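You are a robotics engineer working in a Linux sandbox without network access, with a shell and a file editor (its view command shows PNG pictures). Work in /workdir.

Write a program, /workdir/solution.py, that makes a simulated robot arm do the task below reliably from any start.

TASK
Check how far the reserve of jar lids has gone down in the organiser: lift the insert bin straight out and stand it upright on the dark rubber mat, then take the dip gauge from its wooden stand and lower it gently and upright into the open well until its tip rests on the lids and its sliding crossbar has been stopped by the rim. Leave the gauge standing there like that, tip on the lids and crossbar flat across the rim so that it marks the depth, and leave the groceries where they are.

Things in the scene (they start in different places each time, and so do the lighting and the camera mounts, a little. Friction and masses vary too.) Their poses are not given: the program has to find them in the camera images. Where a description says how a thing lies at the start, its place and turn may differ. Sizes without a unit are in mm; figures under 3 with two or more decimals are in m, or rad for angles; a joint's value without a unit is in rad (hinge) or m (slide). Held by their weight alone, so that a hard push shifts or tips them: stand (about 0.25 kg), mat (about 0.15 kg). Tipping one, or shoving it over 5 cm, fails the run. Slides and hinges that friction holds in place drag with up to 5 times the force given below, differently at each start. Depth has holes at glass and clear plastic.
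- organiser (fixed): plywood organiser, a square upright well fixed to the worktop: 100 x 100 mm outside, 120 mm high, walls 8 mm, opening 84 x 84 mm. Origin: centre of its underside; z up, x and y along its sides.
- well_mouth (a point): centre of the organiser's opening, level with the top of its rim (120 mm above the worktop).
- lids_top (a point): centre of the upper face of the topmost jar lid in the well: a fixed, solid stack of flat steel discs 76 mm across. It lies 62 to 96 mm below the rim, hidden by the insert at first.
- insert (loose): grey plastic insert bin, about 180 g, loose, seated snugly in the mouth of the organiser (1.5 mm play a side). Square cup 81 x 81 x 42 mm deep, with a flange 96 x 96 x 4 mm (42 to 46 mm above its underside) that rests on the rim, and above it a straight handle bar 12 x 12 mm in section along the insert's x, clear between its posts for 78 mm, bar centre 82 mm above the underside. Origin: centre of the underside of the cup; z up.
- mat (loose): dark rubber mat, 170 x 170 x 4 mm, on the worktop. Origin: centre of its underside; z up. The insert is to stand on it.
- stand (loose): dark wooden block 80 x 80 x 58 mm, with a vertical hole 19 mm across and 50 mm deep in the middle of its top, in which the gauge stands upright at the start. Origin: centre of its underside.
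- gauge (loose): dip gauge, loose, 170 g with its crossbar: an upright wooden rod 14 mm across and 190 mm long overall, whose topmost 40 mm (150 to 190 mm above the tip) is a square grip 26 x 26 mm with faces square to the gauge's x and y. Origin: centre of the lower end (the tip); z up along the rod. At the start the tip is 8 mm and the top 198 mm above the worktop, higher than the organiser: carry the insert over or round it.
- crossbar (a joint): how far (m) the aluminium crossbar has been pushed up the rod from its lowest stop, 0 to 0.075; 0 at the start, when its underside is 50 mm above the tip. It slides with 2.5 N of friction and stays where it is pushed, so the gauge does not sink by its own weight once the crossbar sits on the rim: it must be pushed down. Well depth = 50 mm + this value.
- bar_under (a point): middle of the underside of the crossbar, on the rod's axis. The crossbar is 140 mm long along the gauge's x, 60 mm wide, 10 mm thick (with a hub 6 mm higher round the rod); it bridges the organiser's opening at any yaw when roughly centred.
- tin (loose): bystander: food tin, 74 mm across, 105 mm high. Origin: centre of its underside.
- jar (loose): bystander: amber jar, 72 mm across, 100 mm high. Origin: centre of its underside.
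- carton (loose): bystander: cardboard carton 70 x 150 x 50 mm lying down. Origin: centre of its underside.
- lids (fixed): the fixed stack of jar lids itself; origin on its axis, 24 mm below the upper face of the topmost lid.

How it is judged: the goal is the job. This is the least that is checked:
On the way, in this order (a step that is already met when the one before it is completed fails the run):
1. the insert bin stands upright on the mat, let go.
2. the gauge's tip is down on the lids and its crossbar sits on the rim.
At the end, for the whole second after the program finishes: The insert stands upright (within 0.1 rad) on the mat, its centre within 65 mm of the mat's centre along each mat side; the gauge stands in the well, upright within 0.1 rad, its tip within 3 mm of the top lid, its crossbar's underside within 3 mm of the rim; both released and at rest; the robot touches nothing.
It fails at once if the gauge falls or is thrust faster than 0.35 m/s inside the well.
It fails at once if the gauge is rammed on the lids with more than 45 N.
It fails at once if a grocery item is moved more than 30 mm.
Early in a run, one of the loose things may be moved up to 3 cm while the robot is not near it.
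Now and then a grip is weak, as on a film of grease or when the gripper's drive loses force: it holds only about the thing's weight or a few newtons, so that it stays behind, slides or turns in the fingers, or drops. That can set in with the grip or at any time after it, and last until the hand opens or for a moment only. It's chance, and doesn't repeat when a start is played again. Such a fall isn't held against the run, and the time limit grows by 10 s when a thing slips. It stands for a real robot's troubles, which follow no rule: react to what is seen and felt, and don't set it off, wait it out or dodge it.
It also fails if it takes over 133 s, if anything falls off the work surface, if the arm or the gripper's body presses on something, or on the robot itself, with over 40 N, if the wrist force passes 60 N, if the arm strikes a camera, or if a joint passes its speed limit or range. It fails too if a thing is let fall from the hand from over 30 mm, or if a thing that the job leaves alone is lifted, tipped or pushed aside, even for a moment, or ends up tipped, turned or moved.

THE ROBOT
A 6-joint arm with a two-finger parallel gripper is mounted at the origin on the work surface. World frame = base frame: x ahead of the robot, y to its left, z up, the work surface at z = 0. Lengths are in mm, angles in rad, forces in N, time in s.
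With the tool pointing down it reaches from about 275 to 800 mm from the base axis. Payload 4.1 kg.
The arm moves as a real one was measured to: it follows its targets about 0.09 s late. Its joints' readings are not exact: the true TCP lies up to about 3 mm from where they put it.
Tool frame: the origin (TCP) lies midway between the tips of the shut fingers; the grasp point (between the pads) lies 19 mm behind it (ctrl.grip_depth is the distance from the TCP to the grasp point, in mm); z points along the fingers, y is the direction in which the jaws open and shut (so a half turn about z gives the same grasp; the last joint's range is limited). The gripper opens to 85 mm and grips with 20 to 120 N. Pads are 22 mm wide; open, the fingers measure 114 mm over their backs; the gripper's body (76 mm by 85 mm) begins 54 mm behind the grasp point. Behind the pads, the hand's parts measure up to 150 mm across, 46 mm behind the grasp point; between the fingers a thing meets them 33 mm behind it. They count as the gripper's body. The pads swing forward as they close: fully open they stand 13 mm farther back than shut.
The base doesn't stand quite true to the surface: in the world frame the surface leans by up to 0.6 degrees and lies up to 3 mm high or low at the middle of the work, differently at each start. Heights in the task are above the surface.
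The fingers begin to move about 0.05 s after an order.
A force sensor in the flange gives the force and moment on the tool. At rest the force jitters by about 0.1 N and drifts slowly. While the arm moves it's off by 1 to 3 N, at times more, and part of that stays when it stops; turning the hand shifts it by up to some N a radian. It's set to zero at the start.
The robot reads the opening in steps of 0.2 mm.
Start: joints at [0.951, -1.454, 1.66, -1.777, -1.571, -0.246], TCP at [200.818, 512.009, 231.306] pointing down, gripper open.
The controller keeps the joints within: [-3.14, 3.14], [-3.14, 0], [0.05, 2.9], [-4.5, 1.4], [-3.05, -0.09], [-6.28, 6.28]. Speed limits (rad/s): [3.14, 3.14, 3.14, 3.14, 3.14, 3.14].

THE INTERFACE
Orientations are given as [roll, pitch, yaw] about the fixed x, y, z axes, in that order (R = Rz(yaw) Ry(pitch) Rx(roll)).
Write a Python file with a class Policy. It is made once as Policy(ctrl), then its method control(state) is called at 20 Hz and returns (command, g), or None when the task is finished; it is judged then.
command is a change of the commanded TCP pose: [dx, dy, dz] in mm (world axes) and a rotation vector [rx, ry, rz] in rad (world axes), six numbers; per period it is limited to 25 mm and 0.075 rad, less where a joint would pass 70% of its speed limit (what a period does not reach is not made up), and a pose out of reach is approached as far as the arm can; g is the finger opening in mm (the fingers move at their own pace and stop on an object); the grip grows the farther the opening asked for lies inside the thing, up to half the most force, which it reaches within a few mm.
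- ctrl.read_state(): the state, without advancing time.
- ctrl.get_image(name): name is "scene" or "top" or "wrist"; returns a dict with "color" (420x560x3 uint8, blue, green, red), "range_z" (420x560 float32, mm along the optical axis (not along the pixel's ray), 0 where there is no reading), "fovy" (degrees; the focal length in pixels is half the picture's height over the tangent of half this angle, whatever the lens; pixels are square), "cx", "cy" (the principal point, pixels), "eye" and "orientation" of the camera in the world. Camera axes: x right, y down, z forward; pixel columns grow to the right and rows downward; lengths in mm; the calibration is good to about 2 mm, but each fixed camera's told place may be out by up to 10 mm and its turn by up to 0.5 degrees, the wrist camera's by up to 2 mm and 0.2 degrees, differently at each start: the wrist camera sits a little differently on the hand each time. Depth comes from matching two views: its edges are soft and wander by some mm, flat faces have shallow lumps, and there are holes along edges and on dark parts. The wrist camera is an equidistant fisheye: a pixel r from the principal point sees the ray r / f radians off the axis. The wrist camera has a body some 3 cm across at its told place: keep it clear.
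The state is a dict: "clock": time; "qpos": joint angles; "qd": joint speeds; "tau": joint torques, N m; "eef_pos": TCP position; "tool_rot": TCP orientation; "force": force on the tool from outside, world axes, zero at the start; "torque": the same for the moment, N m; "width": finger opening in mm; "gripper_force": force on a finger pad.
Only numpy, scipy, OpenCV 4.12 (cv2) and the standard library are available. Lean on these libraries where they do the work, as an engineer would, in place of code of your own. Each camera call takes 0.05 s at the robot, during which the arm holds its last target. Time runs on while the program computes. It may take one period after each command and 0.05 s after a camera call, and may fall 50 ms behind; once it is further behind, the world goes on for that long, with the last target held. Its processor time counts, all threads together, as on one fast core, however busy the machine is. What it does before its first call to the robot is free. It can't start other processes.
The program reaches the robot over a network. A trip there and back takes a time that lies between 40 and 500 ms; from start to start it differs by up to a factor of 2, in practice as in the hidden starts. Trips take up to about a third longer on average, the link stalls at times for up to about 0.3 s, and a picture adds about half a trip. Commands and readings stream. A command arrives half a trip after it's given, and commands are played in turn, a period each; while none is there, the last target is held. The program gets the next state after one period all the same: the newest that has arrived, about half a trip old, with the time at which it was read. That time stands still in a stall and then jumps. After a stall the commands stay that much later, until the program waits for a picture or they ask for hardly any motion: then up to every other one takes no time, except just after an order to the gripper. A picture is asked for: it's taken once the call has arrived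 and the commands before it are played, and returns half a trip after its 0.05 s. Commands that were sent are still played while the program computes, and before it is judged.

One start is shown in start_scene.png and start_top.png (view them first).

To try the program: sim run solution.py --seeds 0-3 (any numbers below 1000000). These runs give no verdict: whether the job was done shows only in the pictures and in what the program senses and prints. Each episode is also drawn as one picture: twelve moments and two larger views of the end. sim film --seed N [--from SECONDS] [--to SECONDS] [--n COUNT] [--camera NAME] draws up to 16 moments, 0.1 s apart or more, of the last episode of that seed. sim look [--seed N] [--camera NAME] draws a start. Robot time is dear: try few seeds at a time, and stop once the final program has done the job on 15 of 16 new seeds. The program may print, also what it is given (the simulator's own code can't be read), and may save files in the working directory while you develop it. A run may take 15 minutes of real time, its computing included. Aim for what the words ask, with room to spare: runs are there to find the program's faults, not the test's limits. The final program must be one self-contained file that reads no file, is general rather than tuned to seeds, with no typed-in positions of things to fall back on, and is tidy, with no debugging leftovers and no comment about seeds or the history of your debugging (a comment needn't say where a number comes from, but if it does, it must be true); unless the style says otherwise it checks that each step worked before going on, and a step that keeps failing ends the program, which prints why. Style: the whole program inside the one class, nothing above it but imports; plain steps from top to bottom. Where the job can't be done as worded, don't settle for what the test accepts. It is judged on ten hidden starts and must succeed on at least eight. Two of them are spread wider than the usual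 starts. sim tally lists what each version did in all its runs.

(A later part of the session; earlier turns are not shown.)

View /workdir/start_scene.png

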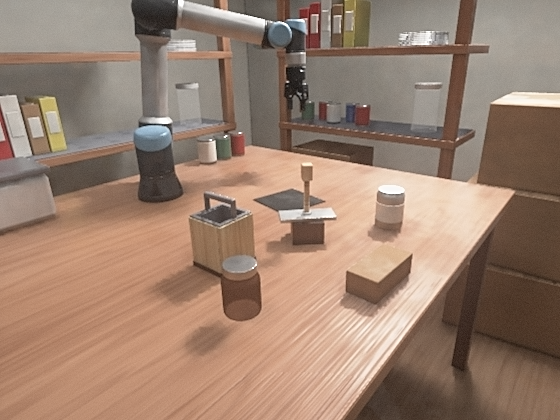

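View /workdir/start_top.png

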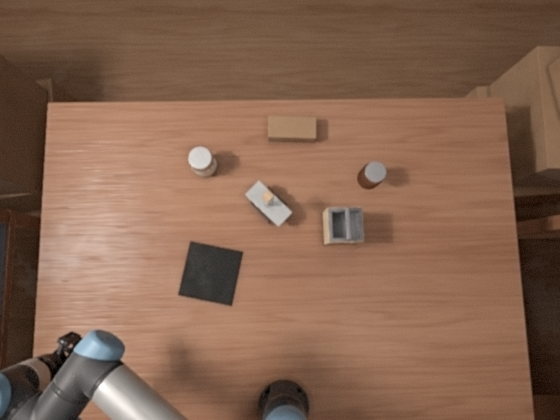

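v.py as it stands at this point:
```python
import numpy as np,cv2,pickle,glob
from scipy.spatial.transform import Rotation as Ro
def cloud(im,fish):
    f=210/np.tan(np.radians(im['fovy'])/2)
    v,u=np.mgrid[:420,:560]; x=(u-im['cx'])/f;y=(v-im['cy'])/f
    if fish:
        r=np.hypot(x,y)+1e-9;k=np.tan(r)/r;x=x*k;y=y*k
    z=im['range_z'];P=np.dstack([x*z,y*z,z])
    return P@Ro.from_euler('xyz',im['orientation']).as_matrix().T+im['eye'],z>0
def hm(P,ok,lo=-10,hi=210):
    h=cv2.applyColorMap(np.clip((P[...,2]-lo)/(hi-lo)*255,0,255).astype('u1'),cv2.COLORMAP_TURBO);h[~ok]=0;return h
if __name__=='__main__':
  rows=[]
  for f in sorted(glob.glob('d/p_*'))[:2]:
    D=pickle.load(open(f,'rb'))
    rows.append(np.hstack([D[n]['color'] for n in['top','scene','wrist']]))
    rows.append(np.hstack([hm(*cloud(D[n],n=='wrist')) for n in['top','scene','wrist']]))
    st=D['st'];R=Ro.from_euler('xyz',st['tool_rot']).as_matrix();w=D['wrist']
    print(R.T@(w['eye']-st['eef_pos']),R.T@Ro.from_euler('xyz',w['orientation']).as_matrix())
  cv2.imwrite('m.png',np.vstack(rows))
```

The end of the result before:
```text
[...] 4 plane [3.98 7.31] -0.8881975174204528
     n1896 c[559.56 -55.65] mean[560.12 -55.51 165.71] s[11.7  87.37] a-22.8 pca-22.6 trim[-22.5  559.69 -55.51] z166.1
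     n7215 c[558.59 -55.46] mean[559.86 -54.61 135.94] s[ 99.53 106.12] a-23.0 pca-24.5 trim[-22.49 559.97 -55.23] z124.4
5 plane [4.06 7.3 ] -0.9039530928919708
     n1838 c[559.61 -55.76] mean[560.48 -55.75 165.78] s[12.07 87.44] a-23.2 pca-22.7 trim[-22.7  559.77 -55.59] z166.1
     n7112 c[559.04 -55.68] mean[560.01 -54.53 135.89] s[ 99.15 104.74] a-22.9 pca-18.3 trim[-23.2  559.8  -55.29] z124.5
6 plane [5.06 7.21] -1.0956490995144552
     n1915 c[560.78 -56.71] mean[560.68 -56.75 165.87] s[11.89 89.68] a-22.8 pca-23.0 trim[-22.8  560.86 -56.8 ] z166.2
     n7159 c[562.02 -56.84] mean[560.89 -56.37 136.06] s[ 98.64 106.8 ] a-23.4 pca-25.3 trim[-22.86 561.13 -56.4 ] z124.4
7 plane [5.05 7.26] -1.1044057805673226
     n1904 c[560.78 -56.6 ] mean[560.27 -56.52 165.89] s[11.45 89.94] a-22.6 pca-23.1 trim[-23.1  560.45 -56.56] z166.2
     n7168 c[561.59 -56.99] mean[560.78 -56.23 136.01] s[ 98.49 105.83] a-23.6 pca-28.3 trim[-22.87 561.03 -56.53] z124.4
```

```bash
cd /workdir; cat > solution.py <<'E'
from types import SimpleNamespace

import cv2
import numpy as np
from scipy import ndimage
from scipy.spatial.transform import Rotation


class Policy:
    """Moves the insert from the organiser to the mat, then dips the gauge in the well.

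    The job is a generator that yields one command per period. Lengths are in mm.
    """

    PERIOD = 0.05
    TRIES = 4
    CAMERA_AHEAD = 70       # wrist camera's offset from the TCP along the tool's x
    TRAVEL = 240            # TCP height that clears the gauge in its stand
    TRAVEL_END = 290        # TCP height that clears the gauge in the well
    RIM = 120
    MAT_SIDE, MAT_TOP = 170, 4
    HANDLE_TOP = 88         # above the insert's underside
    GAUGE_TOP = 190         # above the gauge's tip
    BAR_TOP = 60            # crossbar's upper face above the tip, at its lowest stop

    class Failed(Exception):
        """The job cannot go on."""

    def __init__(self, ctrl):
        self.ctrl = ctrl
        self.state = ctrl.read_state()
        self.pos = np.array(self.state["eef_pos"], float)
        self.rot = Rotation.from_euler("xyz", self.state["tool_rot"])
        self.opening = 85.0
        self.holding = None
        self.steps = self.job()

    def control(self, state):
        self.state = state
        try:
            return next(self.steps), self.opening
        except StopIteration:
            return None
        except self.Failed as reason:
            print(f"Stopped: {reason}")
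            return None

    # ---------------------------------------------------------------- the job

    def job(self):
        self.survey()
        yield from self.retry("stand the insert on the mat", self.move_insert)
        yield from self.retry("measure the well", self.measure_well)
        yield from self.retry("stand the gauge in the well", self.dip_gauge)

    def retry(self, what, step):
        """Runs a step until it reports no trouble."""
        for _ in range(self.TRIES):
            trouble = yield from step()
            if not trouble:
                return
            print(f"{self.state['clock']:.1f} s, trying to {what}: {trouble}")
        raise self.Failed(f"could not {what}")

    def survey(self):
        """Finds everything roughly in the top camera's picture."""
        view = self.view("top")
        labels, count = ndimage.label(ndimage.binary_closing(view.valid & (view.height > 25)))
        self.obstacles = []
        self.gauge_xy = self.well_xy = None
        for label in range(1, count + 1):
            blob = (labels == label) & view.valid
            xy, height = view.points[blob][:, :2], view.height[blob]
            if len(xy) < 150:
                continue
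            top = np.percentile(height, 98.5)
            centre, radius = cv2.minEnclosingCircle(xy.astype(np.float32))
            if radius > 130 or top > 225:
                continue
            if top > 176:
                self.gauge_xy = np.median(xy[height > 160], axis=0)
            elif top > 135:
                self.well_xy = xy[height > 105].mean(axis=0)
                top = self.RIM
            self.obstacles.append((np.array(centre), radius, top))
        self.mat = self.find_mat(view)
        if self.gauge_xy is None or self.well_xy is None or self.mat is None:
            raise self.Failed("the top camera does not show the gauge, the organiser and the mat")
        self.insert_xy = self.well_xy

    def move_insert(self):
        view = yield from self.look(self.insert_xy, self.TRAVEL)
        handle = self.find_face(view, self.insert_xy, (84, 9), (14, 6), 80, 225)
        if handle is None:
            return "the handle is not in sight"
        self.insert_xy = handle.centre[:2]
        yaw = self.nearest_turn(handle.yaw, self.yaw(), np.pi)

        if not (yield from self.grasp(handle.centre - [0, 0, 6], yaw, 12)):
            yield from self.let_go(self.TRAVEL)
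            return "the fingers did not close on the handle"
        hang = self.pos[2] - (handle.centre[2] - self.HANDLE_TOP)
        yield from self.move(self.at_height(view.ground(self.pos) + self.RIM + 20 + hang), speed=50)
        yield from self.handle_in_hand()

        yaw = self.nearest_turn(self.mat.yaw, self.azimuth(self.mat.centre), np.pi / 2)
        route = self.route(self.pos[:2], self.mat.centre) + [0, 0, hang]
        yield from self.follow(route, self.down(yaw), speed=200)
        view, top = yield from self.handle_in_hand()
        gap = top - self.HANDLE_TOP - self.MAT_TOP - view.ground(self.pos)
        yield from self.move(self.pos - [0, 0, gap - 3], speed=60)
        yield from self.press(8, 3.0)
        self.insert_xy = self.pos[:2]
        yield from self.let_go(self.TRAVEL)

        view = yield from self.look(self.insert_xy, self.TRAVEL)
        handle = self.find_face(view, self.insert_xy, (84, 9), (14, 6), 80, 225)
        print("placed", handle, self.find_mat(view), self.mat)

    def handle_in_hand(self):
        yield from self.pause(0.15)
        view = self.view("wrist")
        x, y, z = np.moveaxis(self.in_tool(view), -1, 0)
        bar = view.valid & (abs(y) < 4) & (x > 20) & (x < 38) & (abs(z) < 45)
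        print("handle in hand", bar.sum(), np.median(z[bar]))
        return view, np.median(view.points[bar][:, 2])

    def measure_well(self):
        view = yield from self.look(self.well_xy, self.TRAVEL)
        near = view.valid & (np.linalg.norm(view.points[..., :2] - self.well_xy, axis=-1) < 90)
        rim = near & (abs(view.height - self.RIM) < 4)
        self.well = self.fit_box(view.points[rim])
        self.well_xy = self.well.centre[:2]
        lids = view.valid & (np.linalg.norm(view.points[..., :2] - self.well_xy, axis=-1) < 25)
        self.lids_z = np.median(view.points[lids][:, 2])
        print("well", self.well, lids.sum(), self.well.centre[2] - self.lids_z)

    def dip_gauge(self):
        view = yield from self.look(self.gauge_xy, self.TRAVEL + 20)
        grip = self.find_face(view, self.gauge_xy, (22, 22), (7, 7), 180, 275)
        bar = self.find_face(view, self.gauge_xy, (136, 57), (14, 10), 55, 145)
        print("gauge", grip, bar)
        yaw = self.nearest_turn(bar.yaw, self.yaw(), np.pi)
        if not (yield from self.grasp(grip.centre - [0, 0, 23], yaw, 26)):
            yield from self.let_go(self.TRAVEL)
            return "the fingers did not close on the grip"
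        hang = self.pos[2] - (grip.centre[2] - self.GAUGE_TOP)
        yield from self.move(self.pos + [0, 0, 20], speed=50)
        yield from self.bar_in_hand()
        carry = self.well.centre[2] + 25 + hang
        yield from self.move(self.at_height(carry), speed=120)
        yaw = self.nearest_turn(self.well.yaw, self.azimuth(self.well_xy), np.pi / 2)
        yield from self.move([*self.well_xy, carry], self.down(yaw), speed=200)
        yield from self.move(self.at_height(self.well.centre[2] - 44 + hang), speed=80)
        yield from self.bar_in_hand()
        yield from self.move(self.at_height(self.lids_z + 4 + hang), speed=15)
        yield from self.press(10, 6.0)
        yield from self.let_go(self.TRAVEL_END)
        view = yield from self.look(self.well_xy, self.TRAVEL_END)
        grip = self.find_face(view, self.well_xy, (22, 22), (7, 7), 180, 275)
        bar = self.find_face(view, self.well_xy, (136, 57), (14, 10), 55, 145)
        print("end", grip, bar, grip.centre[2] - 190 - self.lids_z, bar.centre[2] - 10 - self.well.centre[2])

    def bar_in_hand(self):
        yield from self.pause(0.15)
        view = self.view("wrist")
        x, y, z = np.moveaxis(self.in_tool(view), -1, 0)
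        bar = view.valid & (abs(y) < 20) & (x > 30) & (x < 62) & (z > 20) & (z < 135)
        print("bar in hand", bar.sum(), np.median(z[bar]))

    # ---------------------------------------------------------------- hand

    def grasp(self, point, yaw, thickness):
        """Comes down on a thing and closes the pads on it at the given point."""
        tcp = point - [0, 0, self.ctrl.grip_depth]
        self.opening = thickness + 30.0
        yield from self.move([*tcp[:2], max(self.pos[2] - 15, tcp[2] + 55)], self.down(yaw))
        yield from self.move(tcp, speed=120)
        yield from self.settle()
        while self.opening > thickness - 10:
            self.opening -= 4
            yield self.step_to(self.pos, self.rot)
        yield from self.wait_for(lambda: self.state["gripper_force"] > 30, 2.0)
        yield from self.pause(0.3)
        return abs(self.state["width"] - thickness) < 4

    def let_go(self, height):
        """Opens the fingers and rises clear."""
        self.holding = None
        wide = self.state["width"] + 30
        while self.opening < wide:
            self.opening += 4
            yield self.step_to(self.pos, self.rot)
        yield from self.pause(0.2)
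        yield from self.move(self.at_height(max(height, self.pos[2])), speed=200)

    def press(self, travel, force):
        """Creeps down until the push has grown by the given force."""
        yield from self.settle()
        rest = self.state["force"][2]
        end = self.pos[2] - travel
        while self.pos[2] > end:
            if self.state["force"][2] - rest > force:
                yield from self.pause(1.0)
                return True
            z = max(self.pos[2] - 0.1, min(self.pos[2], self.state["eef_pos"][2] - 0.6))
            yield self.step_to(self.at_height(z), self.rot)
        return False

    # ---------------------------------------------------------------- arm

    def step_to(self, pos, rot):
        """The command that takes the commanded pose to the given one."""
        command = np.r_[pos - self.pos, (rot * self.rot.inv()).as_rotvec()]
        self.pos, self.rot = np.array(pos, float), rot
        return command

    def follow(self, path, rot=None, speed=300):
        """Runs smoothly along a polyline while turning to the given orientation."""
        path = np.vstack([self.pos, path])
        along = np.r_[0, np.cumsum(np.linalg.norm(np.diff(path, axis=0), axis=1) + 1e-9)]
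        first = self.rot
        turn = np.zeros(3) if rot is None else (rot * first.inv()).as_rotvec()
        duration = max(1.5 * along[-1] / speed, 1.5 * np.linalg.norm(turn) / 1.2, np.sqrt(along[-1] / 200))
        for t in np.linspace(0, 1, int(duration / self.PERIOD) + 3)[1:]:
            share = t * t * (3 - 2 * t)
            pos = np.array([np.interp(share * along[-1], along, axis) for axis in path.T])
            yield self.step_to(pos, Rotation.from_rotvec(share * turn) * first)

    def move(self, pos, rot=None, speed=300):
        yield from self.follow([pos], rot, speed)

    def swing(self, pos, rot):
        """Moves in an arc round the base."""
        angle = np.linspace(self.azimuth(self.pos), self.azimuth(pos), 30)
        radius = np.linspace(np.hypot(*self.pos[:2]), np.hypot(*pos[:2]), 30)
        height = np.linspace(self.pos[2], pos[2], 30)
        yield from self.follow(np.c_[radius * np.cos(angle), radius * np.sin(angle), height], rot, 400)

    def pause(self, seconds):
        for _ in range(round(seconds / self.PERIOD)):
            yield np.zeros(6)

    def wait_for(self, condition, seconds):
        for _ in range(round(seconds / self.PERIOD)):
            if condition():
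                return True
            yield np.zeros(6)
        return False

    def settle(self):
        """Waits until the readings show the arm at its commanded place."""
        yield from self.wait_for(lambda: np.linalg.norm(self.state["eef_pos"] - self.pos) < 0.15, 1.5)

    def route(self, start, goal):
        """A short, low path for the insert's underside that keeps clear of everything."""
        chord = goal - start
        side = np.array([-chord[1], chord[0]]) / max(np.linalg.norm(chord), 1)
        t = np.linspace(0, 1, 50)[:, None]
        best, lowest = None, np.inf
        for bulge in np.arange(-300, 301, 20):
            for fullness in (0.5, 1):
                xy = start + t * chord + bulge * side * abs(np.sin(np.pi * t)) ** fullness
                z = np.full(len(xy), 35.0)
                for centre, radius, top in self.obstacles:
                    room = np.linalg.norm(xy - centre, axis=1) - radius - 100
                    z = np.maximum(z, top + 20 - 2.5 * np.maximum(room, 0))
                reach = np.linalg.norm(xy, axis=1)
                length = np.linalg.norm(np.diff(xy, axis=0), axis=1)
                cost = length @ (z[1:] + 50) + 1e6 * np.sum((reach < 290) | (reach > 760))
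                if cost < lowest:
                    best, lowest = np.c_[xy, z], cost
        return best

    def at_height(self, z):
        return np.array([*self.pos[:2], z])

    def yaw(self):
        return self.azimuth(self.rot.apply([1, 0, 0]))

    @staticmethod
    def down(yaw):
        return Rotation.from_euler("xyz", [np.pi, 0, yaw])

    @staticmethod
    def azimuth(point):
        return np.arctan2(point[1], point[0])

    @staticmethod
    def nearest_turn(yaw, wanted, symmetry):
        return yaw + symmetry * np.round((wanted - yaw) / symmetry)

    # ---------------------------------------------------------------- cameras

    def look(self, xy, height):
        """Puts the wrist camera straight above a place and takes a picture."""
        yaw = self.azimuth(xy)
        behind = xy - self.CAMERA_AHEAD * np.array([np.cos(yaw), np.sin(yaw)])
        yield from self.swing(np.array([*behind, height]), self.down(yaw))
        yield from self.pause(0.15)
        return self.view("wrist")

    def view(self, camera):
        """A picture as world points, with their heights above the worktop."""
        image = self.ctrl.get_image(camera)
        self.state = self.ctrl.read_state()
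        depth = cv2.medianBlur(image["range_z"], 3)
        rows, cols = np.indices(depth.shape)
        focal = depth.shape[0] / 2 / np.tan(np.radians(image["fovy"]) / 2)
        x, y = (cols - image["cx"]) / focal, (rows - image["cy"]) / focal
        if camera == "wrist":
            angle = np.hypot(x, y) + 1e-9
            x, y = x * np.tan(angle) / angle, y * np.tan(angle) / angle
        turn = Rotation.from_euler("xyz", image["orientation"]).as_matrix()
        points = np.dstack([x * depth, y * depth, depth]) @ turn.T + image["eye"]
        valid = depth > 0
        if camera == "wrist":
            valid &= np.linalg.norm(points[..., :2] - image["eye"][:2], axis=-1) < 280
        else:
            valid &= (points[..., 0] > 150) & (np.linalg.norm(points[..., :2], axis=-1) < 950)
        low = points[valid & (abs(points[..., 2]) < 30)][::11]
        basis = np.c_[low[:, :2], np.ones(len(low))]
        plane = np.array([0, 0, np.median(low[:, 2])])
        for band in (10, 5, 2.5, 2):
            inliers = abs(basis @ plane - low[:, 2]) < band
            plane = np.linalg.lstsq(basis[inliers], low[inliers, 2], rcond=None)[0]

        def ground(point):
            return point[..., :2] @ plane[:2] + plane[2]

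        return SimpleNamespace(color=image["color"], points=points, valid=valid,
                               height=points[..., 2] - ground(points), ground=ground)

    def in_tool(self, view):
        return (view.points - self.pos) @ self.rot.as_matrix()

    def fit_box(self, points):
        """Centre, yaw of the long side, size and normal of a flat rectangular patch."""
        xy = points[:, :2]
        rough = np.radians(cv2.minAreaRect(xy.astype(np.float32))[2])
        sample = xy[::1 + len(xy) // 1500]
        yaws = rough + np.linspace(-0.1, 0.1, 21)
        axes = np.moveaxis([[np.cos(yaws), np.sin(yaws)], [-np.sin(yaws), np.cos(yaws)]], -1, 0)
        lower, upper = np.percentile(axes @ sample.T, [1.5, 98.5], axis=-1)
        best = np.argmin(np.prod(upper - lower, axis=1))
        size = upper[best] - lower[best]
        centre = (upper[best] + lower[best]) / 2 @ axes[best]
        slope = np.linalg.lstsq(np.c_[xy - centre, np.ones(len(xy))], points[:, 2], rcond=None)[0]
        normal = np.r_[-slope[:2], 1] / np.linalg.norm(np.r_[slope[:2], 1])
        return SimpleNamespace(centre=np.r_[centre, slope[2]], size=np.sort(size)[::-1], normal=normal,
                               yaw=yaws[best] + (np.pi / 2 if size[1] > size[0] else 0))

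    def find_face(self, view, near, size, slack, lowest, highest):
        """The upward face of the given size and height that lies nearest to a place."""
        height = cv2.medianBlur(view.height.astype(np.float32), 5)
        smooth = cv2.morphologyEx(height, cv2.MORPH_GRADIENT, np.ones((3, 3))) < 2.5
        labels, _ = ndimage.label(smooth & view.valid & (height > lowest) & (height < highest))
        best, nearest = None, 150
        for label in np.flatnonzero(np.bincount(labels.ravel()) > 200)[1:]:
            face = self.fit_box(view.points[labels == label])
            distance = np.linalg.norm(face.centre[:2] - near)
            if np.all(abs(face.size - size) < slack) and distance < nearest:
                best, nearest = face, distance
        return best

    def find_mat(self, view):
        """The dark square lying flat on the worktop."""
        flat = view.valid & (abs(view.height) < 14)
        red = cv2.medianBlur(view.color[..., 2], 3)
        best, least = None, 30
        for share in (0.35, 0.45, 0.55, 0.7):
            dark = ndimage.binary_opening(flat & (red < share * np.median(red[flat])))
            labels, _ = ndimage.label(dark)
            for label in np.flatnonzero(np.bincount(labels.ravel()) > 1000)[1:]:
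                xy = view.points[labels == label][:, :2].astype(np.float32)
                centre, size, angle = cv2.minAreaRect(xy)
                misfit = abs(np.array(size) - self.MAT_SIDE).sum()
                if misfit < least:
                    best, least = SimpleNamespace(centre=np.array(centre), yaw=np.radians(angle)), misfit
        return best
E
cat > wrap.txt <<'E'

import pickle, time
_P = Policy
class _C:
    def __init__(s, c, ims): s.c=c; s.ims=ims; s.grip_depth=c.grip_depth
    def read_state(s): return s.c.read_state()
    def get_image(s, n):
        im=s.c.get_image(n); s.ims.append((n,im,s.c.read_state())); return im
class Policy(_P):
    def __init__(s, ctrl):
        np.set_printoptions(precision=2,suppress=True,linewidth=220)
        s._ims=[]; s._log=[]; s._f='/workdir/d/r_%d.pkl'%(time.time_ns()//1000%10**11)
        super().__init__(_C(ctrl,s._ims))
    def control(s, st):
        try: r=super().control(st)
        except Exception:
            import traceback; print(traceback.format_exc()); r=None
        g=s.steps; names=[]
        while g is not None and g.gi_frame is not None: names.append(g.gi_code.co_name); g=g.gi_yieldfrom
        s._log.append((st,s.pos.copy(),s.opening,'/'.join(names[2:])))
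        if r is None or st['clock']>131:
            if s._f: pickle.dump((s._log,s._ims),open(s._f,'wb')); print(s._f); s._f=None
        return r
E
cat > go.sh <<'E'
cat solution.py wrap.txt > dev.py; sim run dev.py --seeds $1
E
cat > t4.py <<'E'
from v import *
import time
from solution import Policy
np.set_printoptions(precision=2,suppress=True,linewidth=200)
class C:
    grip_depth=18.7
    def read_state(s):return dict(eef_pos=np.zeros(3),tool_rot=[np.pi,0,0])
    def get_image(s,n):return s.im
c=C();p=Policy(c)
if __name__=='__main__':
  for f in sorted(glob.glob('d/p_*')):
    c.im=pickle.load(open(f,'rb'))['top'];t=time.time();p.survey();print(p.gauge_xy,p.well_xy,p.mat,[(a,round(b),round(c)) for a,b,c in p.obstacles],time.time()-t)
    print(p.route(p.well_xy,p.mat.centre)[::4].round().T)
  for f in sorted(glob.glob('d/q_*')):
    W=[i[1] for i in pickle.load(open(f,'rb'))[1] if i[0]=='wrist']
    for i in (0,2,4,6):
        c.im=W[i];t=time.time();v=p.view('wrist');e=c.im['eye'][:2]
        if i<4:print(p.find_face(v,e,(22,22),(7,7),180,275),'\n',p.find_face(v,e,(136,57),(14,10),55,145))
        else:print(p.find_face(v,e,(84,9),(14,6),80,225),time.time()-t)
E
python3 t4.py
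```

```text
[615.54  50.18] [536.25 319.51] namespace(centre=array([ 533.1 , -386.88]), yaw=np.float64(1.504227685871167)) [(array([798.3,   4.1]), 81, 54), (array([771.99, 364.48]), 58, 105), (array([ 716.1 , -269.27]), 46, 102), (array([619.12,  59.  ]), 80, 198), (array([540.03, 339.74]), 86, 120)] 0.18422889709472656
[[ 536.  485.  438.  396.  364.  343.  335.  339.  357.  386.  425.  470.  520.]
 [ 320.  262.  205.  147.   90.   32.  -26.  -83. -141. -199. -257. -315. -372.]
 [ 140.  140.  140.   69.   35.   35.   35.   35.   35.   35.   35.   35.   35.]]
[ 511.21 -286.26] [568.6  -52.12] namespace(centre=array([425.6 , 208.37]), yaw=np.float64(1.2136196861381399)) [(array([835.21,  43.56]), 84, 52), (array([772.91, 267.74]), 52, 105), (array([ 713.39, -338.05]), 48, 102), (array([577.46, -55.26]), 80, 120), (array([ 517.87, -296.58]), 78, 191)] 0.1398766040802002
[[569. 557. 545. 534. 522. 510. 499. 487. 475. 464. 452. 440. 429.]
 [-52. -31. -10.  12.  33.  54.  75.  97. 118. 139. 161. 182. 203.]
 [140. 140. 140. 140. 140. 140. 140. 140.  87.  35.  35.  35.  35.]]
[444.51  58.47] [477.32 322.21] namespace(centre=array([ 479.74, -258.58]), yaw=np.float64(1.298760679871864)) [(array([787.38,   4.46]), 84, 57), (array([739.5, 308.6]), 57, 108), (array([ 708.35, -346.64]), 43, 102), (array([478.44, 337.8 ]), 80, 120), (array([450.33,  63.14]), 78, 192)] 0.16069245338439941
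[[ 477.  533.  586.  631.  666.  689.  698.  693.  674.  642.  599.  549.  494.]
 [ 322.  275.  228.  181.  133.   86.   39.   -9.  -56. -104. -151. -199. -247.]
 [ 140.  140.  140.  118.   89.   77.   77.   77.   77.   77.   35.   35.   35.]]
[ 469.35 -357.68] [633.52 -71.62] namespace(centre=array([591.19, 373.9 ]), yaw=np.float64(1.3027434372820776)) [(array([821.14,  16.3 ]), 81, 53), (array([742.2 , 294.82]), 53, 105), (array([ 740.84, -273.87]), 50, 101), (array([646.78, -75.38]), 78, 120), (array([ 467.23, -372.1 ]), 78, 195)] 0.14120793342590332
[[634. 600. 585. 573. 564. 558. 553. 550. 550. 551. 555. 562. 577.]
 [-72. -38.  -3.  33.  69. 105. 141. 177. 214. 251. 288. 325. 363.]
 [140. 140. 140. 140. 140.  82.  35.  35.  35.  35.  40.  52.  62.]]
namespace(centre=array([446.85,  68.46, 196.43]), size=array([22.73, 22.64]), normal=array([-0.01, -0.  ,  1.  ]), yaw=np.float64(2.977220959841889)) 
 namespace(centre=array([448.84,  69.41,  66.99]), size=array([129.83,  54.66]), normal=array([-0.01, -0.01,  1.  ]), yaw=np.float64(2.97590984890205))
namespace(centre=array([446.56,  67.84, 196.38]), size=array([21.74, 21.44]), normal=array([-0.01, -0.  ,  1.  ]), yaw=np.float64(1.3488340637426135)) 
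 namespace(centre=array([447.54,  67.98,  66.89]), size=array([130.25,  54.32]), normal=array([-0.01, -0.  ,  1.  ]), yaw=np.float64(2.95501645477919))
namespace(centre=array([476.27, 331.29, 165.48]), size=array([82.13,  9.76]), normal=array([-0.01, -0.  ,  1.  ]), yaw=np.float64(0.08344731209642668)) 0.06017899513244629
namespace(centre=array([476.17, 331.16, 165.52]), size=array([80.87,  9.16]), normal=array([-0.01,  0.04,  1.  ]), yaw=np.float64(0.08482653611131412)) 0.061669349670410156
namespace(centre=array([ 503.03, -292.88,  195.51]), size=array([23.02, 20.7 ]), normal=array([-0.01, -0.01,  1.  ]), yaw=np.float64(2.045961426805608)) 
 namespace(centre=array([ 503.27, -291.4 ,   65.52]), size=array([130.48,  54.03]), normal=array([-0.01, -0.  ,  1.  ]), yaw=np.float64(0.3824883992583441))
namespace(centre=array([ 504.18, -293.98,  195.37]), size=array([22.06, 21.51]), normal=array([-0.  , -0.01,  1.  ]), yaw=np.float64(0.41872729032121125)) 
 namespace(centre=array([ 504.06, -293.28,   65.37]), size=array([132.38,  54.55]), normal=array([-0.  , -0.01,  1.  ]), yaw=np.float64(0.40368751393730706))
namespace(centre=array([559.39, -55.38, 165.1 ]), size=array([81.11,  9.4 ]), normal=array([-0.01, -0.01,  1.  ]), yaw=np.float64(2.7642267815548687)) 0.060205698013305664
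namespace(centre=array([560.13, -56.41, 165.06]), size=array([82.07,  9.63]), normal=array([0.02, 0.06, 1.  ]), yaw=np.float64(2.7513514996839645)) 0.061055898666381836
```

```bash
cd /workdir; python3 - <<'E'
s=open('solution.py').read()
s=s.replace("""        self.obstacles = []
""","""        obstacles = []
""").replace("""            centre, radius = cv2.minEnclosingCircle(xy.astype(np.float32))
            if radius > 130 or top > 225:
""","""            if np.ptp(xy, axis=0).max() > 260 or top > 225:
""").replace("""                top = self.RIM
            self.obstacles.append((np.array(centre), radius, top))
""","""                continue
            obstacles.append(np.c_[xy, height][::5])
""").replace("""        self.insert_xy = self.well_xy

""","""        self.obstacles = np.vstack(obstacles)
        self.insert_xy = self.well_xy

""").replace("""                z = np.full(len(xy), 35.0)
                for centre, radius, top in self.obstacles:
                    room = np.linalg.norm(xy - centre, axis=1) - radius - 100
                    z = np.maximum(z, top + 20 - 2.5 * np.maximum(room, 0))
""","""                room = cdist(xy, self.obstacles[:, :2])
                over_things = self.obstacles[:, 2] + 20 - 2.5 * np.maximum(room - 110, 0)
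                over_well = self.RIM + 20 - 2.5 * np.maximum(cdist(xy, [self.well_xy]) - 145, 0)
                z = np.hstack([over_things, over_well]).max(axis=1).clip(35)
                crowding = 10 * np.maximum(110 - room.min(axis=1), 0)
""").replace("length @ (z[1:] + 50)","length @ (z + crowding + 50)[1:]").replace("from scipy.spatial.t","from scipy.spatial.distance import cdist\nfrom scipy.spatial.t")
s=s.replace("(84, 9)","(82, 9.5)").replace("(136, 57)","(131, 55)").replace("+ [0, 0, hang]","+ [0, 0, hang + view.ground(self.pos)]")
open('solution.py','w').write(s)
E
sed -i 's/\[(a,round(b),round(c)) for a,b,c in p.obstacles\]/len(p.obstacles)/; s/\.round()\.T)/.round().T,time.time()-t)/' t4.py; python3 t4.py | head -16; sh go.sh 2
```

```text
[615.54  50.18] [536.25 319.51] namespace(centre=array([ 533.1 , -386.88]), yaw=np.float64(1.504227685871167)) 650 0.19967293739318848
[[ 536.  500.  467.  438.  416.  401.  395.  398.  410.  430.  457.  489.  524.]
 [ 320.  262.  204.  147.   89.   32.  -26.  -84. -141. -199. -257. -315. -372.]
 [ 140.  140.  140.   35.   35.   35.   35.   35.   35.   35.   35.   35.   35.]] 0.24227118492126465
[ 511.21 -286.26] [568.6  -52.12] namespace(centre=array([425.6 , 208.37]), yaw=np.float64(1.2136196861381399)) 692 0.18788981437683105
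[[569. 557. 545. 534. 522. 510. 499. 487. 475. 464. 452. 440. 429.]
 [-52. -31. -10.  12.  33.  54.  75.  97. 118. 139. 161. 182. 203.]
 [140. 140. 140. 140. 140. 140. 139.  78.  35.  35.  35.  35.  35.]] 0.2336580753326416
[444.51  58.47] [477.32 322.21] namespace(centre=array([ 479.74, -258.58]), yaw=np.float64(1.298760679871864)) 672 0.14081406593322754
[[ 477.  518.  556.  589.  615.  632.  638.  635.  621.  598.  567.  530.  490.]
 [ 322.  275.  228.  180.  133.   86.   38.   -9.  -56. -104. -152. -199. -247.]
 [ 140.  140.  140.   51.   68.   68.   65.   67.   39.   35.   35.   35.   35.]] 0.18277382850646973
[ 469.35 -357.68] [633.52 -71.62] namespace(centre=array([591.19, 373.9 ]), yaw=np.float64(1.3027434372820776)) 677 0.11852169036865234
[[634. 600. 585. 573. 564. 558. 553. 550. 550. 551. 555. 562. 577.]
 [-72. -38.  -3.  33.  69. 105. 141. 177. 214. 251. 288. 325. 363.]
 [140. 140. 140. 140. 112.  35.  35.  35.  35.  35.  35.  35.  35.]] 0.14915156364440918
seed 2: stopped at 133.01 s: out of time (133.01 s)
  peaks (forces smoothed over 0.04 s; joint_speed as a share of its limit): {'wrist_N': 15.98, 'joint_speed': 0.34}
  printed:
    handle in hand 917 -24.778144590816346
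    handle in hand 918 -24.850978610561313
    placed namespace(centre=array([424.23, 207.76,  92.53]), size=array([82.66,  8.34]), normal=array([ 0.08, -0.04,  1.  ]), yaw=np.float64(1.2255209903107336)) namespace(centre=array([430.9 , 217.63]), yaw=np.float64(1.219466656311409)) namespace(centre=array([425.6 , 208.37]), yaw=np.float64(1.2136196861381399))
    well namespace(centre=array([559.93, -55.29, 118.38]), size=array([97.82, 96.85]), normal=array([-0.  , -0.01,  1.  ]), yaw=np.float64(1.1609405322988025)) 1833 73.77989913570293
    gauge namespace(centre=array([ 502.66, -291.71,  195.5 ]), size=array([23.02, 20.92]), normal=array([-0.01, -0.  ,  1.  ]), yaw=np.float64(0.4350324734211449)) namespace(centre=array([ 503.62, -290.8 ,   65.44]), size=array([132.08,  54.21]), normal=array([-0., -0.,  1.]), yaw=np.float64(0.3806931256323286))
    bar in hand 2527 88.22048688815772
    bar in hand 2536 88.16673821410038
    /workdir/d/r_21034050845.pkl
seed 2 drawn, picture: /workdir/pics/film_7_2.png
1 run
```

```bash
cd /workdir; cat > pl.py <<'E'
import sys,pickle,glob,os,numpy as np
np.set_printoptions(precision=2,suppress=True,linewidth=220)
f=sys.argv[1]
f=sorted(glob.glob('d/r_*'),key=os.path.getmtime)[int(f)] if len(f)<4 else f
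log,ims=pickle.load(open(f,'rb'))
if len(sys.argv)>2:
    a,b,k=float(sys.argv[2]),float(sys.argv[3]),int(sys.argv[4])
    for st,p,g,n in [l for l in log if a<=l[0]['clock']<=b][::k]:print('%.2f'%st['clock'],st['eef_pos'],'%.2f'%p[2],st['force'],'w%.1f g%.0f F%.1f'%(st['width'],g,st['gripper_force']),n)
else:
    last=None
    for st,p,g,n in log:
        if n!=last:print('%.2f'%st['clock'],st['eef_pos'],st['force'],'w%.1f g%.0f F%.1f'%(st['width'],g,st['gripper_force']),n)
        last=n
E
python3 pl.py -1
```

View /workdir/pics/film_7_2.png

```text
0.00 [200.8  512.01 231.29] [0. 0. 0.] w85.3 g85 F0.0 move_insert/look/swing/follow
3.13 [505.67  51.64 238.7 ] [-0.63 -0.96  0.59] w85.0 g85 F0.0 move_insert/look/pause
3.25 [505.56  20.75 239.11] [-1.27 -1.64  0.05] w85.0 g42 F0.0 move_insert/grasp/move/follow
5.87 [559.84 -55.3  189.49] [-2.08 -2.01  0.4 ] w42.0 g42 F0.0 move_insert/grasp/settle/wait_for
6.56 [559.75 -55.28 140.32] [-2.37 -1.14 -0.12] w42.0 g38 F0.0 move_insert/grasp
7.10 [559.8  -55.29 140.35] [-2.63 -1.02 -0.11] w42.0 g2 F0.0 move_insert/grasp/wait_for
7.59 [559.84 -55.29 140.42] [-2.53 -0.94  1.31] w11.1 g2 F45.5 move_insert/grasp/pause
7.90 [559.87 -55.29 140.48] [-2.85 -0.88  1.28] w10.9 g2 F58.6 move_insert/move/follow
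9.87 [559.75 -55.26 189.65] [-1.83 -0.67 -2.28] w10.9 g2 F58.4 move_insert/handle_in_hand/pause
9.97 [559.8  -55.28 193.23] [-1.36 -1.71 -1.66] w10.9 g2 F58.4 move_insert/follow
13.54 [452.28 155.94  97.21] [-0.69 -0.24 -2.09] w10.9 g2 F58.4 move_insert/handle_in_hand/pause
13.70 [442.46 175.16  97.19] [-0.34 -1.5  -2.13] w10.9 g2 F58.4 move_insert/move/follow
15.31 [425.59 208.37  93.23] [ 0.45  0.12 -1.36] w10.9 g2 F58.4 move_insert/press/settle/wait_for
16.27 [425.51 208.34  70.62] [-0.18  0.36 -1.4 ] w10.9 g2 F58.4 move_insert/press
19.06 [425.52 208.32  68.29] [-3.41 -0.76  4.16] w10.9 g2 F59.0 move_insert/press/pause
20.18 [425.59 208.28  68.16] [-8.65 -2.95 13.48] w10.9 g6 F60.4 move_insert/let_go
20.66 [425.58 208.28  68.16] [-8.5  -3.02 13.38] w10.9 g42 F60.4 move_insert/let_go/pause
20.80 [425.59 208.28  68.15] [-4.69 -1.46  8.17] w11.4 g42 F31.9 move_insert/let_go/move/follow
22.22 [425.73 208.39 161.12] [ 1.25 -0.47 -0.03] w42.0 g42 F0.0 move_insert/look/swing/follow
23.08 [416.95 204.12 239.95] [ 0.56  0.07 -0.38] w42.0 g42 F0.0 move_insert/look/pause
23.38 [392.17 191.98 240.04] [-0.14  0.16  0.58] w42.0 g42 F0.0 measure_well/look/swing/follow
25.40 [450.47  72.76 240.05] [-0.99  0.08 -0.51] w42.0 g42 F0.0 measure_well/look/pause
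25.56 [469.74  36.1  240.06] [-0.92 -0.92  0.61] w42.0 g42 F0.0 dip_gauge/look/swing/follow
27.39 [ 490.97 -124.89  247.56] [-1.48 -0.5  -0.23] w42.0 g42 F0.0 dip_gauge/look/pause
27.57 [ 479.02 -175.85  252.42] [-1.4  -1.8  -0.74] w42.0 g56 F0.0 dip_gauge/grasp/move/follow
30.63 [ 502.72 -291.75  224.14] [-1.51 -1.34  0.44] w55.9 g56 F0.0 dip_gauge/grasp/settle/wait_for
31.62 [ 502.63 -291.66  153.84] [-0.95 -0.69 -0.33] w55.9 g52 F0.0 dip_gauge/grasp
32.12 [ 502.67 -291.7   153.81] [-1.01 -0.47 -0.35] w55.9 g16 F0.0 dip_gauge/grasp/wait_for
32.67 [ 502.72 -291.75  153.96] [-1.   -0.43  1.63] w25.3 g16 F58.7 dip_gauge/grasp/pause
32.90 [ 502.72 -291.76  153.97] [-0.96 -0.38  1.46] w25.3 g16 F58.7 dip_gauge/move/follow
33.61 [ 502.57 -291.61  154.43] [-0.68 -0.64 -1.72] w25.3 g16 F58.8 dip_gauge/bar_in_hand/pause
33.81 [ 502.6  -291.65  160.23] [-0.59 -0.67 -1.42] w25.3 g16 F58.8 dip_gauge/move/follow
39.34 [559.91 -55.27 267.35] [-1.88 -1.53 -1.17] w25.3 g16 F58.9 dip_gauge/bar_in_hand/pause
39.48 [559.9  -55.26 256.67] [-1.99 -0.99 -1.81] w25.3 g16 F58.9 dip_gauge/move/follow
43.03 [560.15 -55.44 202.24] [-3.89 -2.25  9.5 ] w25.3 g16 F60.3 dip_gauge/press/settle/wait_for
44.59 [560.16 -55.44 197.65] [-2.98 -1.6   9.99] w25.3 g16 F60.3 dip_gauge/press
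```

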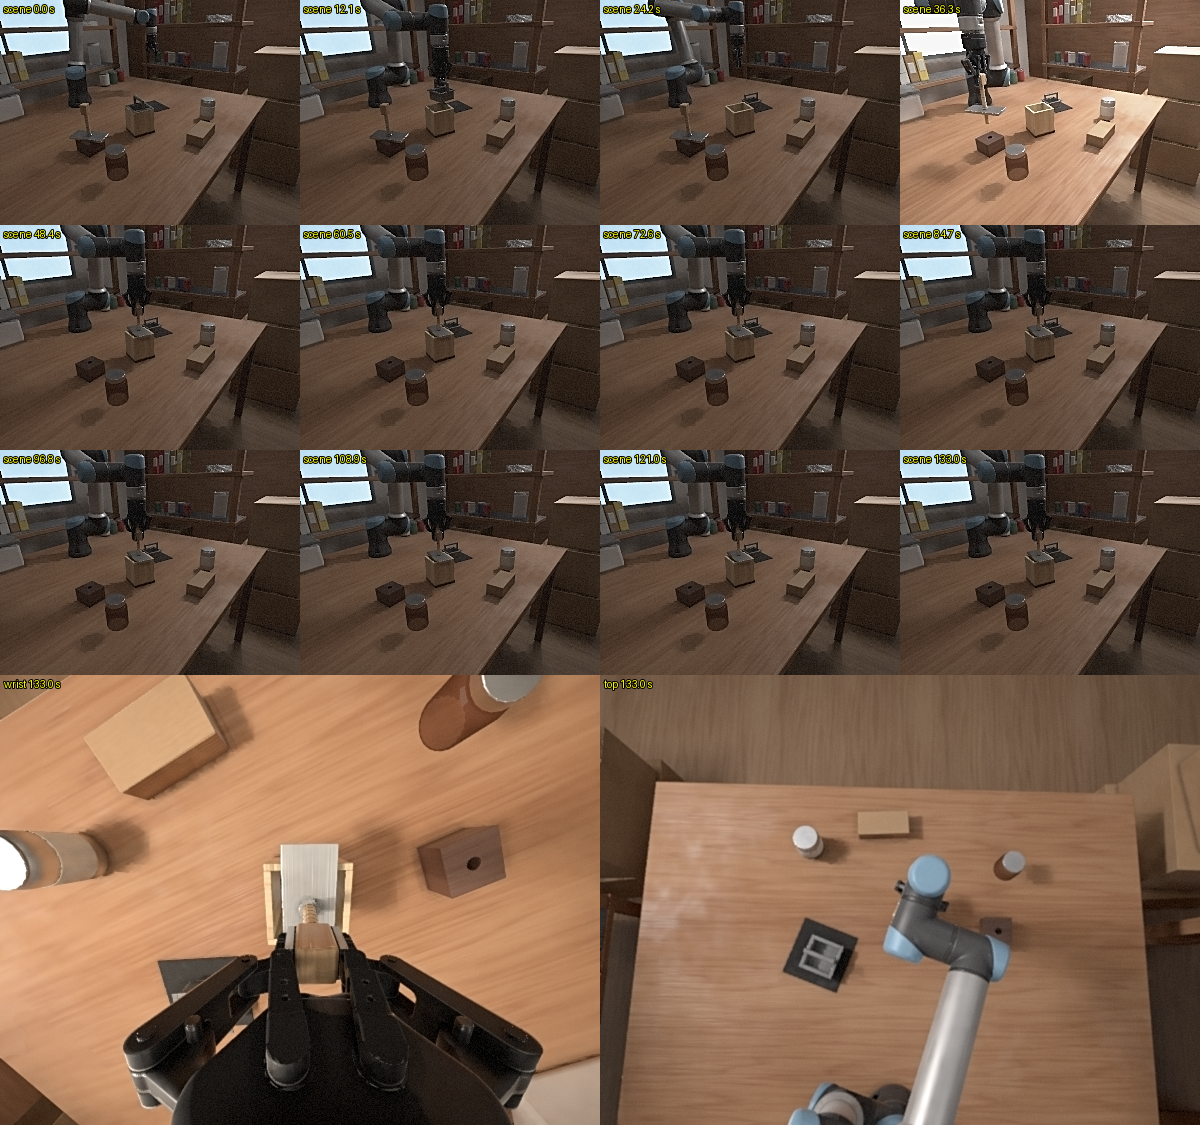

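```bash
cd /workdir; python3 pl.py -1 17.8 20.3 2; echo; python3 pl.py -1 40 47 3
```

```text
17.82 [425.5  208.35  69.49] 68.89 [ 0.01 -0.08 -1.65] w10.9 g2 F58.4 move_insert/press
17.93 [425.5  208.35  69.3 ] 68.70 [-0.46  0.02 -1.53] w10.9 g2 F58.4 move_insert/press
18.02 [425.5  208.35  69.18] 68.58 [-0.19  0.08 -1.5 ] w10.9 g2 F58.4 move_insert/press
18.11 [425.51 208.34  69.18] 68.58 [-0.23  0.11 -1.54] w10.9 g2 F58.4 move_insert/press
18.21 [425.51 208.35  69.1 ] 68.50 [-0.16 -0.01 -1.3 ] w10.9 g2 F58.4 move_insert/press
18.27 [425.51 208.35  69.  ] 68.40 [-0.36  0.27 -1.23] w10.9 g2 F58.4 move_insert/press
18.32 [425.51 208.35  68.91] 68.31 [ 0.2   0.23 -1.42] w10.9 g2 F58.4 move_insert/press
18.42 [425.51 208.35  68.76] 68.16 [-0.36 -0.09 -1.31] w10.9 g2 F58.4 move_insert/press
18.61 [425.48 208.35  68.48] 67.96 [-0.33  0.26 -1.4 ] w10.9 g2 F58.4 move_insert/press
18.68 [425.5  208.35  68.48] 67.88 [-0.16  0.09 -1.3 ] w10.9 g2 F58.4 move_insert/press
18.77 [425.5  208.36  68.46] 67.86 [-0.34  0.48 -1.25] w10.9 g2 F58.4 move_insert/press
18.93 [425.51 208.34  68.35] 67.75 [-1.43 -0.22  0.76] w10.9 g2 F58.6 move_insert/press
18.97 [425.52 208.34  68.36] 67.75 [-1.52  0.08  1.3 ] w10.9 g2 F58.7 move_insert/press
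18.97 [425.52 208.34  68.36] 67.75 [-1.52  0.08  1.3 ] w10.9 g2 F58.7 move_insert/press
19.11 [425.53 208.32  68.28] 67.75 [-3.85 -1.08  5.57] w10.9 g2 F59.2 move_insert/press/pause
19.32 [425.57 208.29  68.19] 67.75 [-7.38 -2.14 11.06] w10.9 g2 F60.1 move_insert/press/pause
19.42 [425.55 208.28  68.18] 67.75 [-7.05 -2.29 10.78] w10.9 g2 F60.1 move_insert/press/pause
19.52 [425.55 208.29  68.17] 67.75 [-7.22 -2.42 11.59] w10.9 g2 F60.2 move_insert/press/pause
19.62 [425.58 208.28  68.15] 67.75 [-8.9  -3.03 13.64] w10.9 g2 F60.5 move_insert/press/pause
19.71 [425.59 208.27  68.16] 67.75 [-8.64 -3.1  13.72] w10.9 g2 F60.4 move_insert/press/pause
19.71 [425.59 208.27  68.16] 67.75 [-8.64 -3.1  13.72] w10.9 g2 F60.4 move_insert/press/pause
19.80 [425.58 208.28  68.15] 67.75 [-8.71 -2.88 13.72] w10.9 g2 F60.4 move_insert/press/pause
20.02 [425.58 208.28  68.15] 67.75 [-8.54 -2.85 13.81] w10.9 g2 F60.4 move_insert/press/pause
20.12 [425.58 208.26  68.16] 67.75 [-8.46 -3.   13.37] w10.9 g2 F60.4 move_insert/press/pause
20.23 [425.58 208.28  68.15] 67.75 [-8.47 -2.6  13.45] w10.9 g10 F60.4 move_insert/let_go

40.49 [559.87 -55.24 222.54] 222.57 [-1.76 -1.52 -1.62] w25.3 g16 F58.9 dip_gauge/move/follow
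40.58 [559.87 -55.26 222.53] 222.03 [-1.64 -1.43 -1.6 ] w25.3 g16 F58.9 dip_gauge/move/follow
40.69 [559.86 -55.25 222.52] 221.09 [-1.65 -1.47 -1.64] w25.3 g16 F58.9 dip_gauge/move/follow
40.83 [559.87 -55.25 222.53] 219.81 [-1.65 -1.36 -1.82] w25.3 g16 F58.9 dip_gauge/move/follow
41.06 [559.87 -55.26 222.51] 218.23 [-1.64 -1.23 -1.5 ] w25.3 g16 F58.9 dip_gauge/move/follow
41.17 [559.87 -55.25 222.35] 216.42 [-1.99 -1.42 -1.68] w25.3 g16 F58.9 dip_gauge/move/follow
41.38 [559.88 -55.26 221.44] 214.44 [-1.8  -1.1  -1.68] w25.3 g16 F58.9 dip_gauge/move/follow
41.56 [559.86 -55.25 220.06] 212.33 [-1.41 -1.55 -1.88] w25.3 g16 F58.9 dip_gauge/move/follow
41.70 [559.86 -55.26 218.68] 210.15 [-1.75 -0.96 -1.76] w25.3 g16 F58.9 dip_gauge/move/follow
41.78 [559.97 -55.33 217.87] 207.97 [-1.9  -1.8   3.33] w25.3 g16 F59.5 dip_gauge/move/follow
41.93 [560.11 -55.4  216.72] 205.83 [-3.99 -1.05  9.41] w25.3 g16 F60.3 dip_gauge/move/follow
42.14 [560.13 -55.43 213.96] 203.80 [-4.14 -1.69  9.71] w25.3 g16 F60.3 dip_gauge/move/follow
42.23 [560.14 -55.43 212.77] 201.92 [-3.65 -1.81  9.69] w25.3 g16 F60.3 dip_gauge/move/follow
42.40 [560.14 -55.43 210.24] 200.26 [-3.12 -1.78 10.29] w25.3 g16 F60.3 dip_gauge/move/follow
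42.58 [560.13 -55.41 208.01] 198.88 [-2.83 -1.56 10.49] w25.3 g16 F60.3 dip_gauge/move/follow
42.77 [560.14 -55.44 205.59] 197.81 [-3.4  -1.76  9.66] w25.3 g16 F60.3 dip_gauge/move/follow
42.87 [560.15 -55.46 204.27] 197.14 [-3.6  -2.15  9.66] w25.3 g16 F60.3 dip_gauge/move/follow
42.98 [560.16 -55.45 202.82] 196.90 [-3.91 -2.16  9.47] w25.3 g16 F60.3 dip_gauge/move/follow
43.17 [560.15 -55.45 200.73] 196.90 [-3.65 -2.01  9.54] w25.3 g16 F60.3 dip_gauge/press/settle/wait_for
43.35 [560.15 -55.44 199.21] 196.90 [-3.35 -2.52  9.18] w25.3 g16 F60.3 dip_gauge/press/settle/wait_for
43.48 [560.14 -55.46 198.39] 196.90 [-2.99 -1.65  9.66] w25.3 g16 F60.3 dip_gauge/press/settle/wait_for
43.66 [560.16 -55.45 197.71] 196.90 [-3.16 -1.7  10.  ] w25.3 g16 F60.3 dip_gauge/press/settle/wait_for
43.77 [560.16 -55.46 197.64] 196.90 [-3.19 -1.81  9.67] w25.3 g16 F60.3 dip_gauge/press/settle/wait_for
43.80 [560.16 -55.46 197.64] 196.90 [-3.18 -1.54  9.61] w25.3 g16 F60.3 dip_gauge/press/settle/wait_for
44.09 [560.16 -55.47 197.66] 196.90 [-2.74 -1.76  9.82] w25.3 g16 F60.3 dip_gauge/press/settle/wait_for
44.22 [560.17 -55.45 197.66] 196.90 [-3.26 -1.62  9.76] w25.3 g16 F60.3 dip_gauge/press/settle/wait_for
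44.40 [560.16 -55.47 197.65] 196.90 [-2.91 -1.54  9.91] w25.3 g16 F60.3 dip_gauge/press/settle/wait_for
44.54 [560.16 -55.45 197.64] 196.90 [-3.11 -1.77  9.59] w25.3 g16 F60.3 dip_gauge/press/settle/wait_for
44.67 [560.17 -55.45 197.65] 196.90 [-3.19 -1.5   9.64] w25.3 g16 F60.3 dip_gauge/press
44.79 [560.17 -55.45 197.67] 196.90 [-3.   -1.37  9.85] w25.3 g16 F60.3 dip_gauge/press
45.01 [560.16 -55.46 197.65] 196.90 [-3.42 -1.81  9.72] w25.3 g16 F60.3 dip_gauge/press
45.12 [560.16 -55.46 197.67] 196.90 [-3.11 -1.59  9.85] w25.3 g16 F60.3 dip_gauge/press
45.29 [560.17 -55.48 197.65] 196.90 [-3.12 -1.5   9.57] w25.3 g16 F60.3 dip_gauge/press
45.47 [560.16 -55.46 197.64] 196.90 [-3.24 -1.53  9.62] w25.3 g16 F60.3 dip_gauge/press
45.58 [560.15 -55.46 197.63] 196.90 [-3.18 -1.55  9.84] w25.3 g16 F60.3 dip_gauge/press
45.69 [560.15 -55.47 197.63] 196.90 [-3.24 -1.56  9.77] w25.3 g16 F60.3 dip_gauge/press
45.86 [560.17 -55.45 197.66] 196.90 [-3.13 -1.48  9.67] w25.3 g16 F60.3 dip_gauge/press
45.98 [560.16 -55.47 197.64] 196.90 [-3.29 -1.62  9.76] w25.3 g16 F60.3 dip_gauge/press
46.19 [560.16 -55.45 197.64] 196.90 [-3.17 -1.63  9.63] w25.3 g16 F60.3 dip_gauge/press
46.30 [560.17 -55.47 197.63] 196.90 [-3.08 -1.71  9.53] w25.3 g16 F60.3 dip_gauge/press
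46.45 [560.15 -55.47 197.64] 196.90 [-3.24 -1.39  9.86] w25.3 g16 F60.3 dip_gauge/press
46.62 [560.16 -55.44 197.65] 196.90 [-3.42 -1.43  9.57] w25.3 g16 F60.3 dip_gauge/press
46.82 [560.16 -55.45 197.65] 196.90 [-3.03 -1.55  9.63] w25.3 g16 F60.3 dip_gauge/press
46.94 [560.15 -55.45 197.63] 196.90 [-2.96 -1.63  9.69] w25.3 g16 F60.3 dip_gauge/press
```

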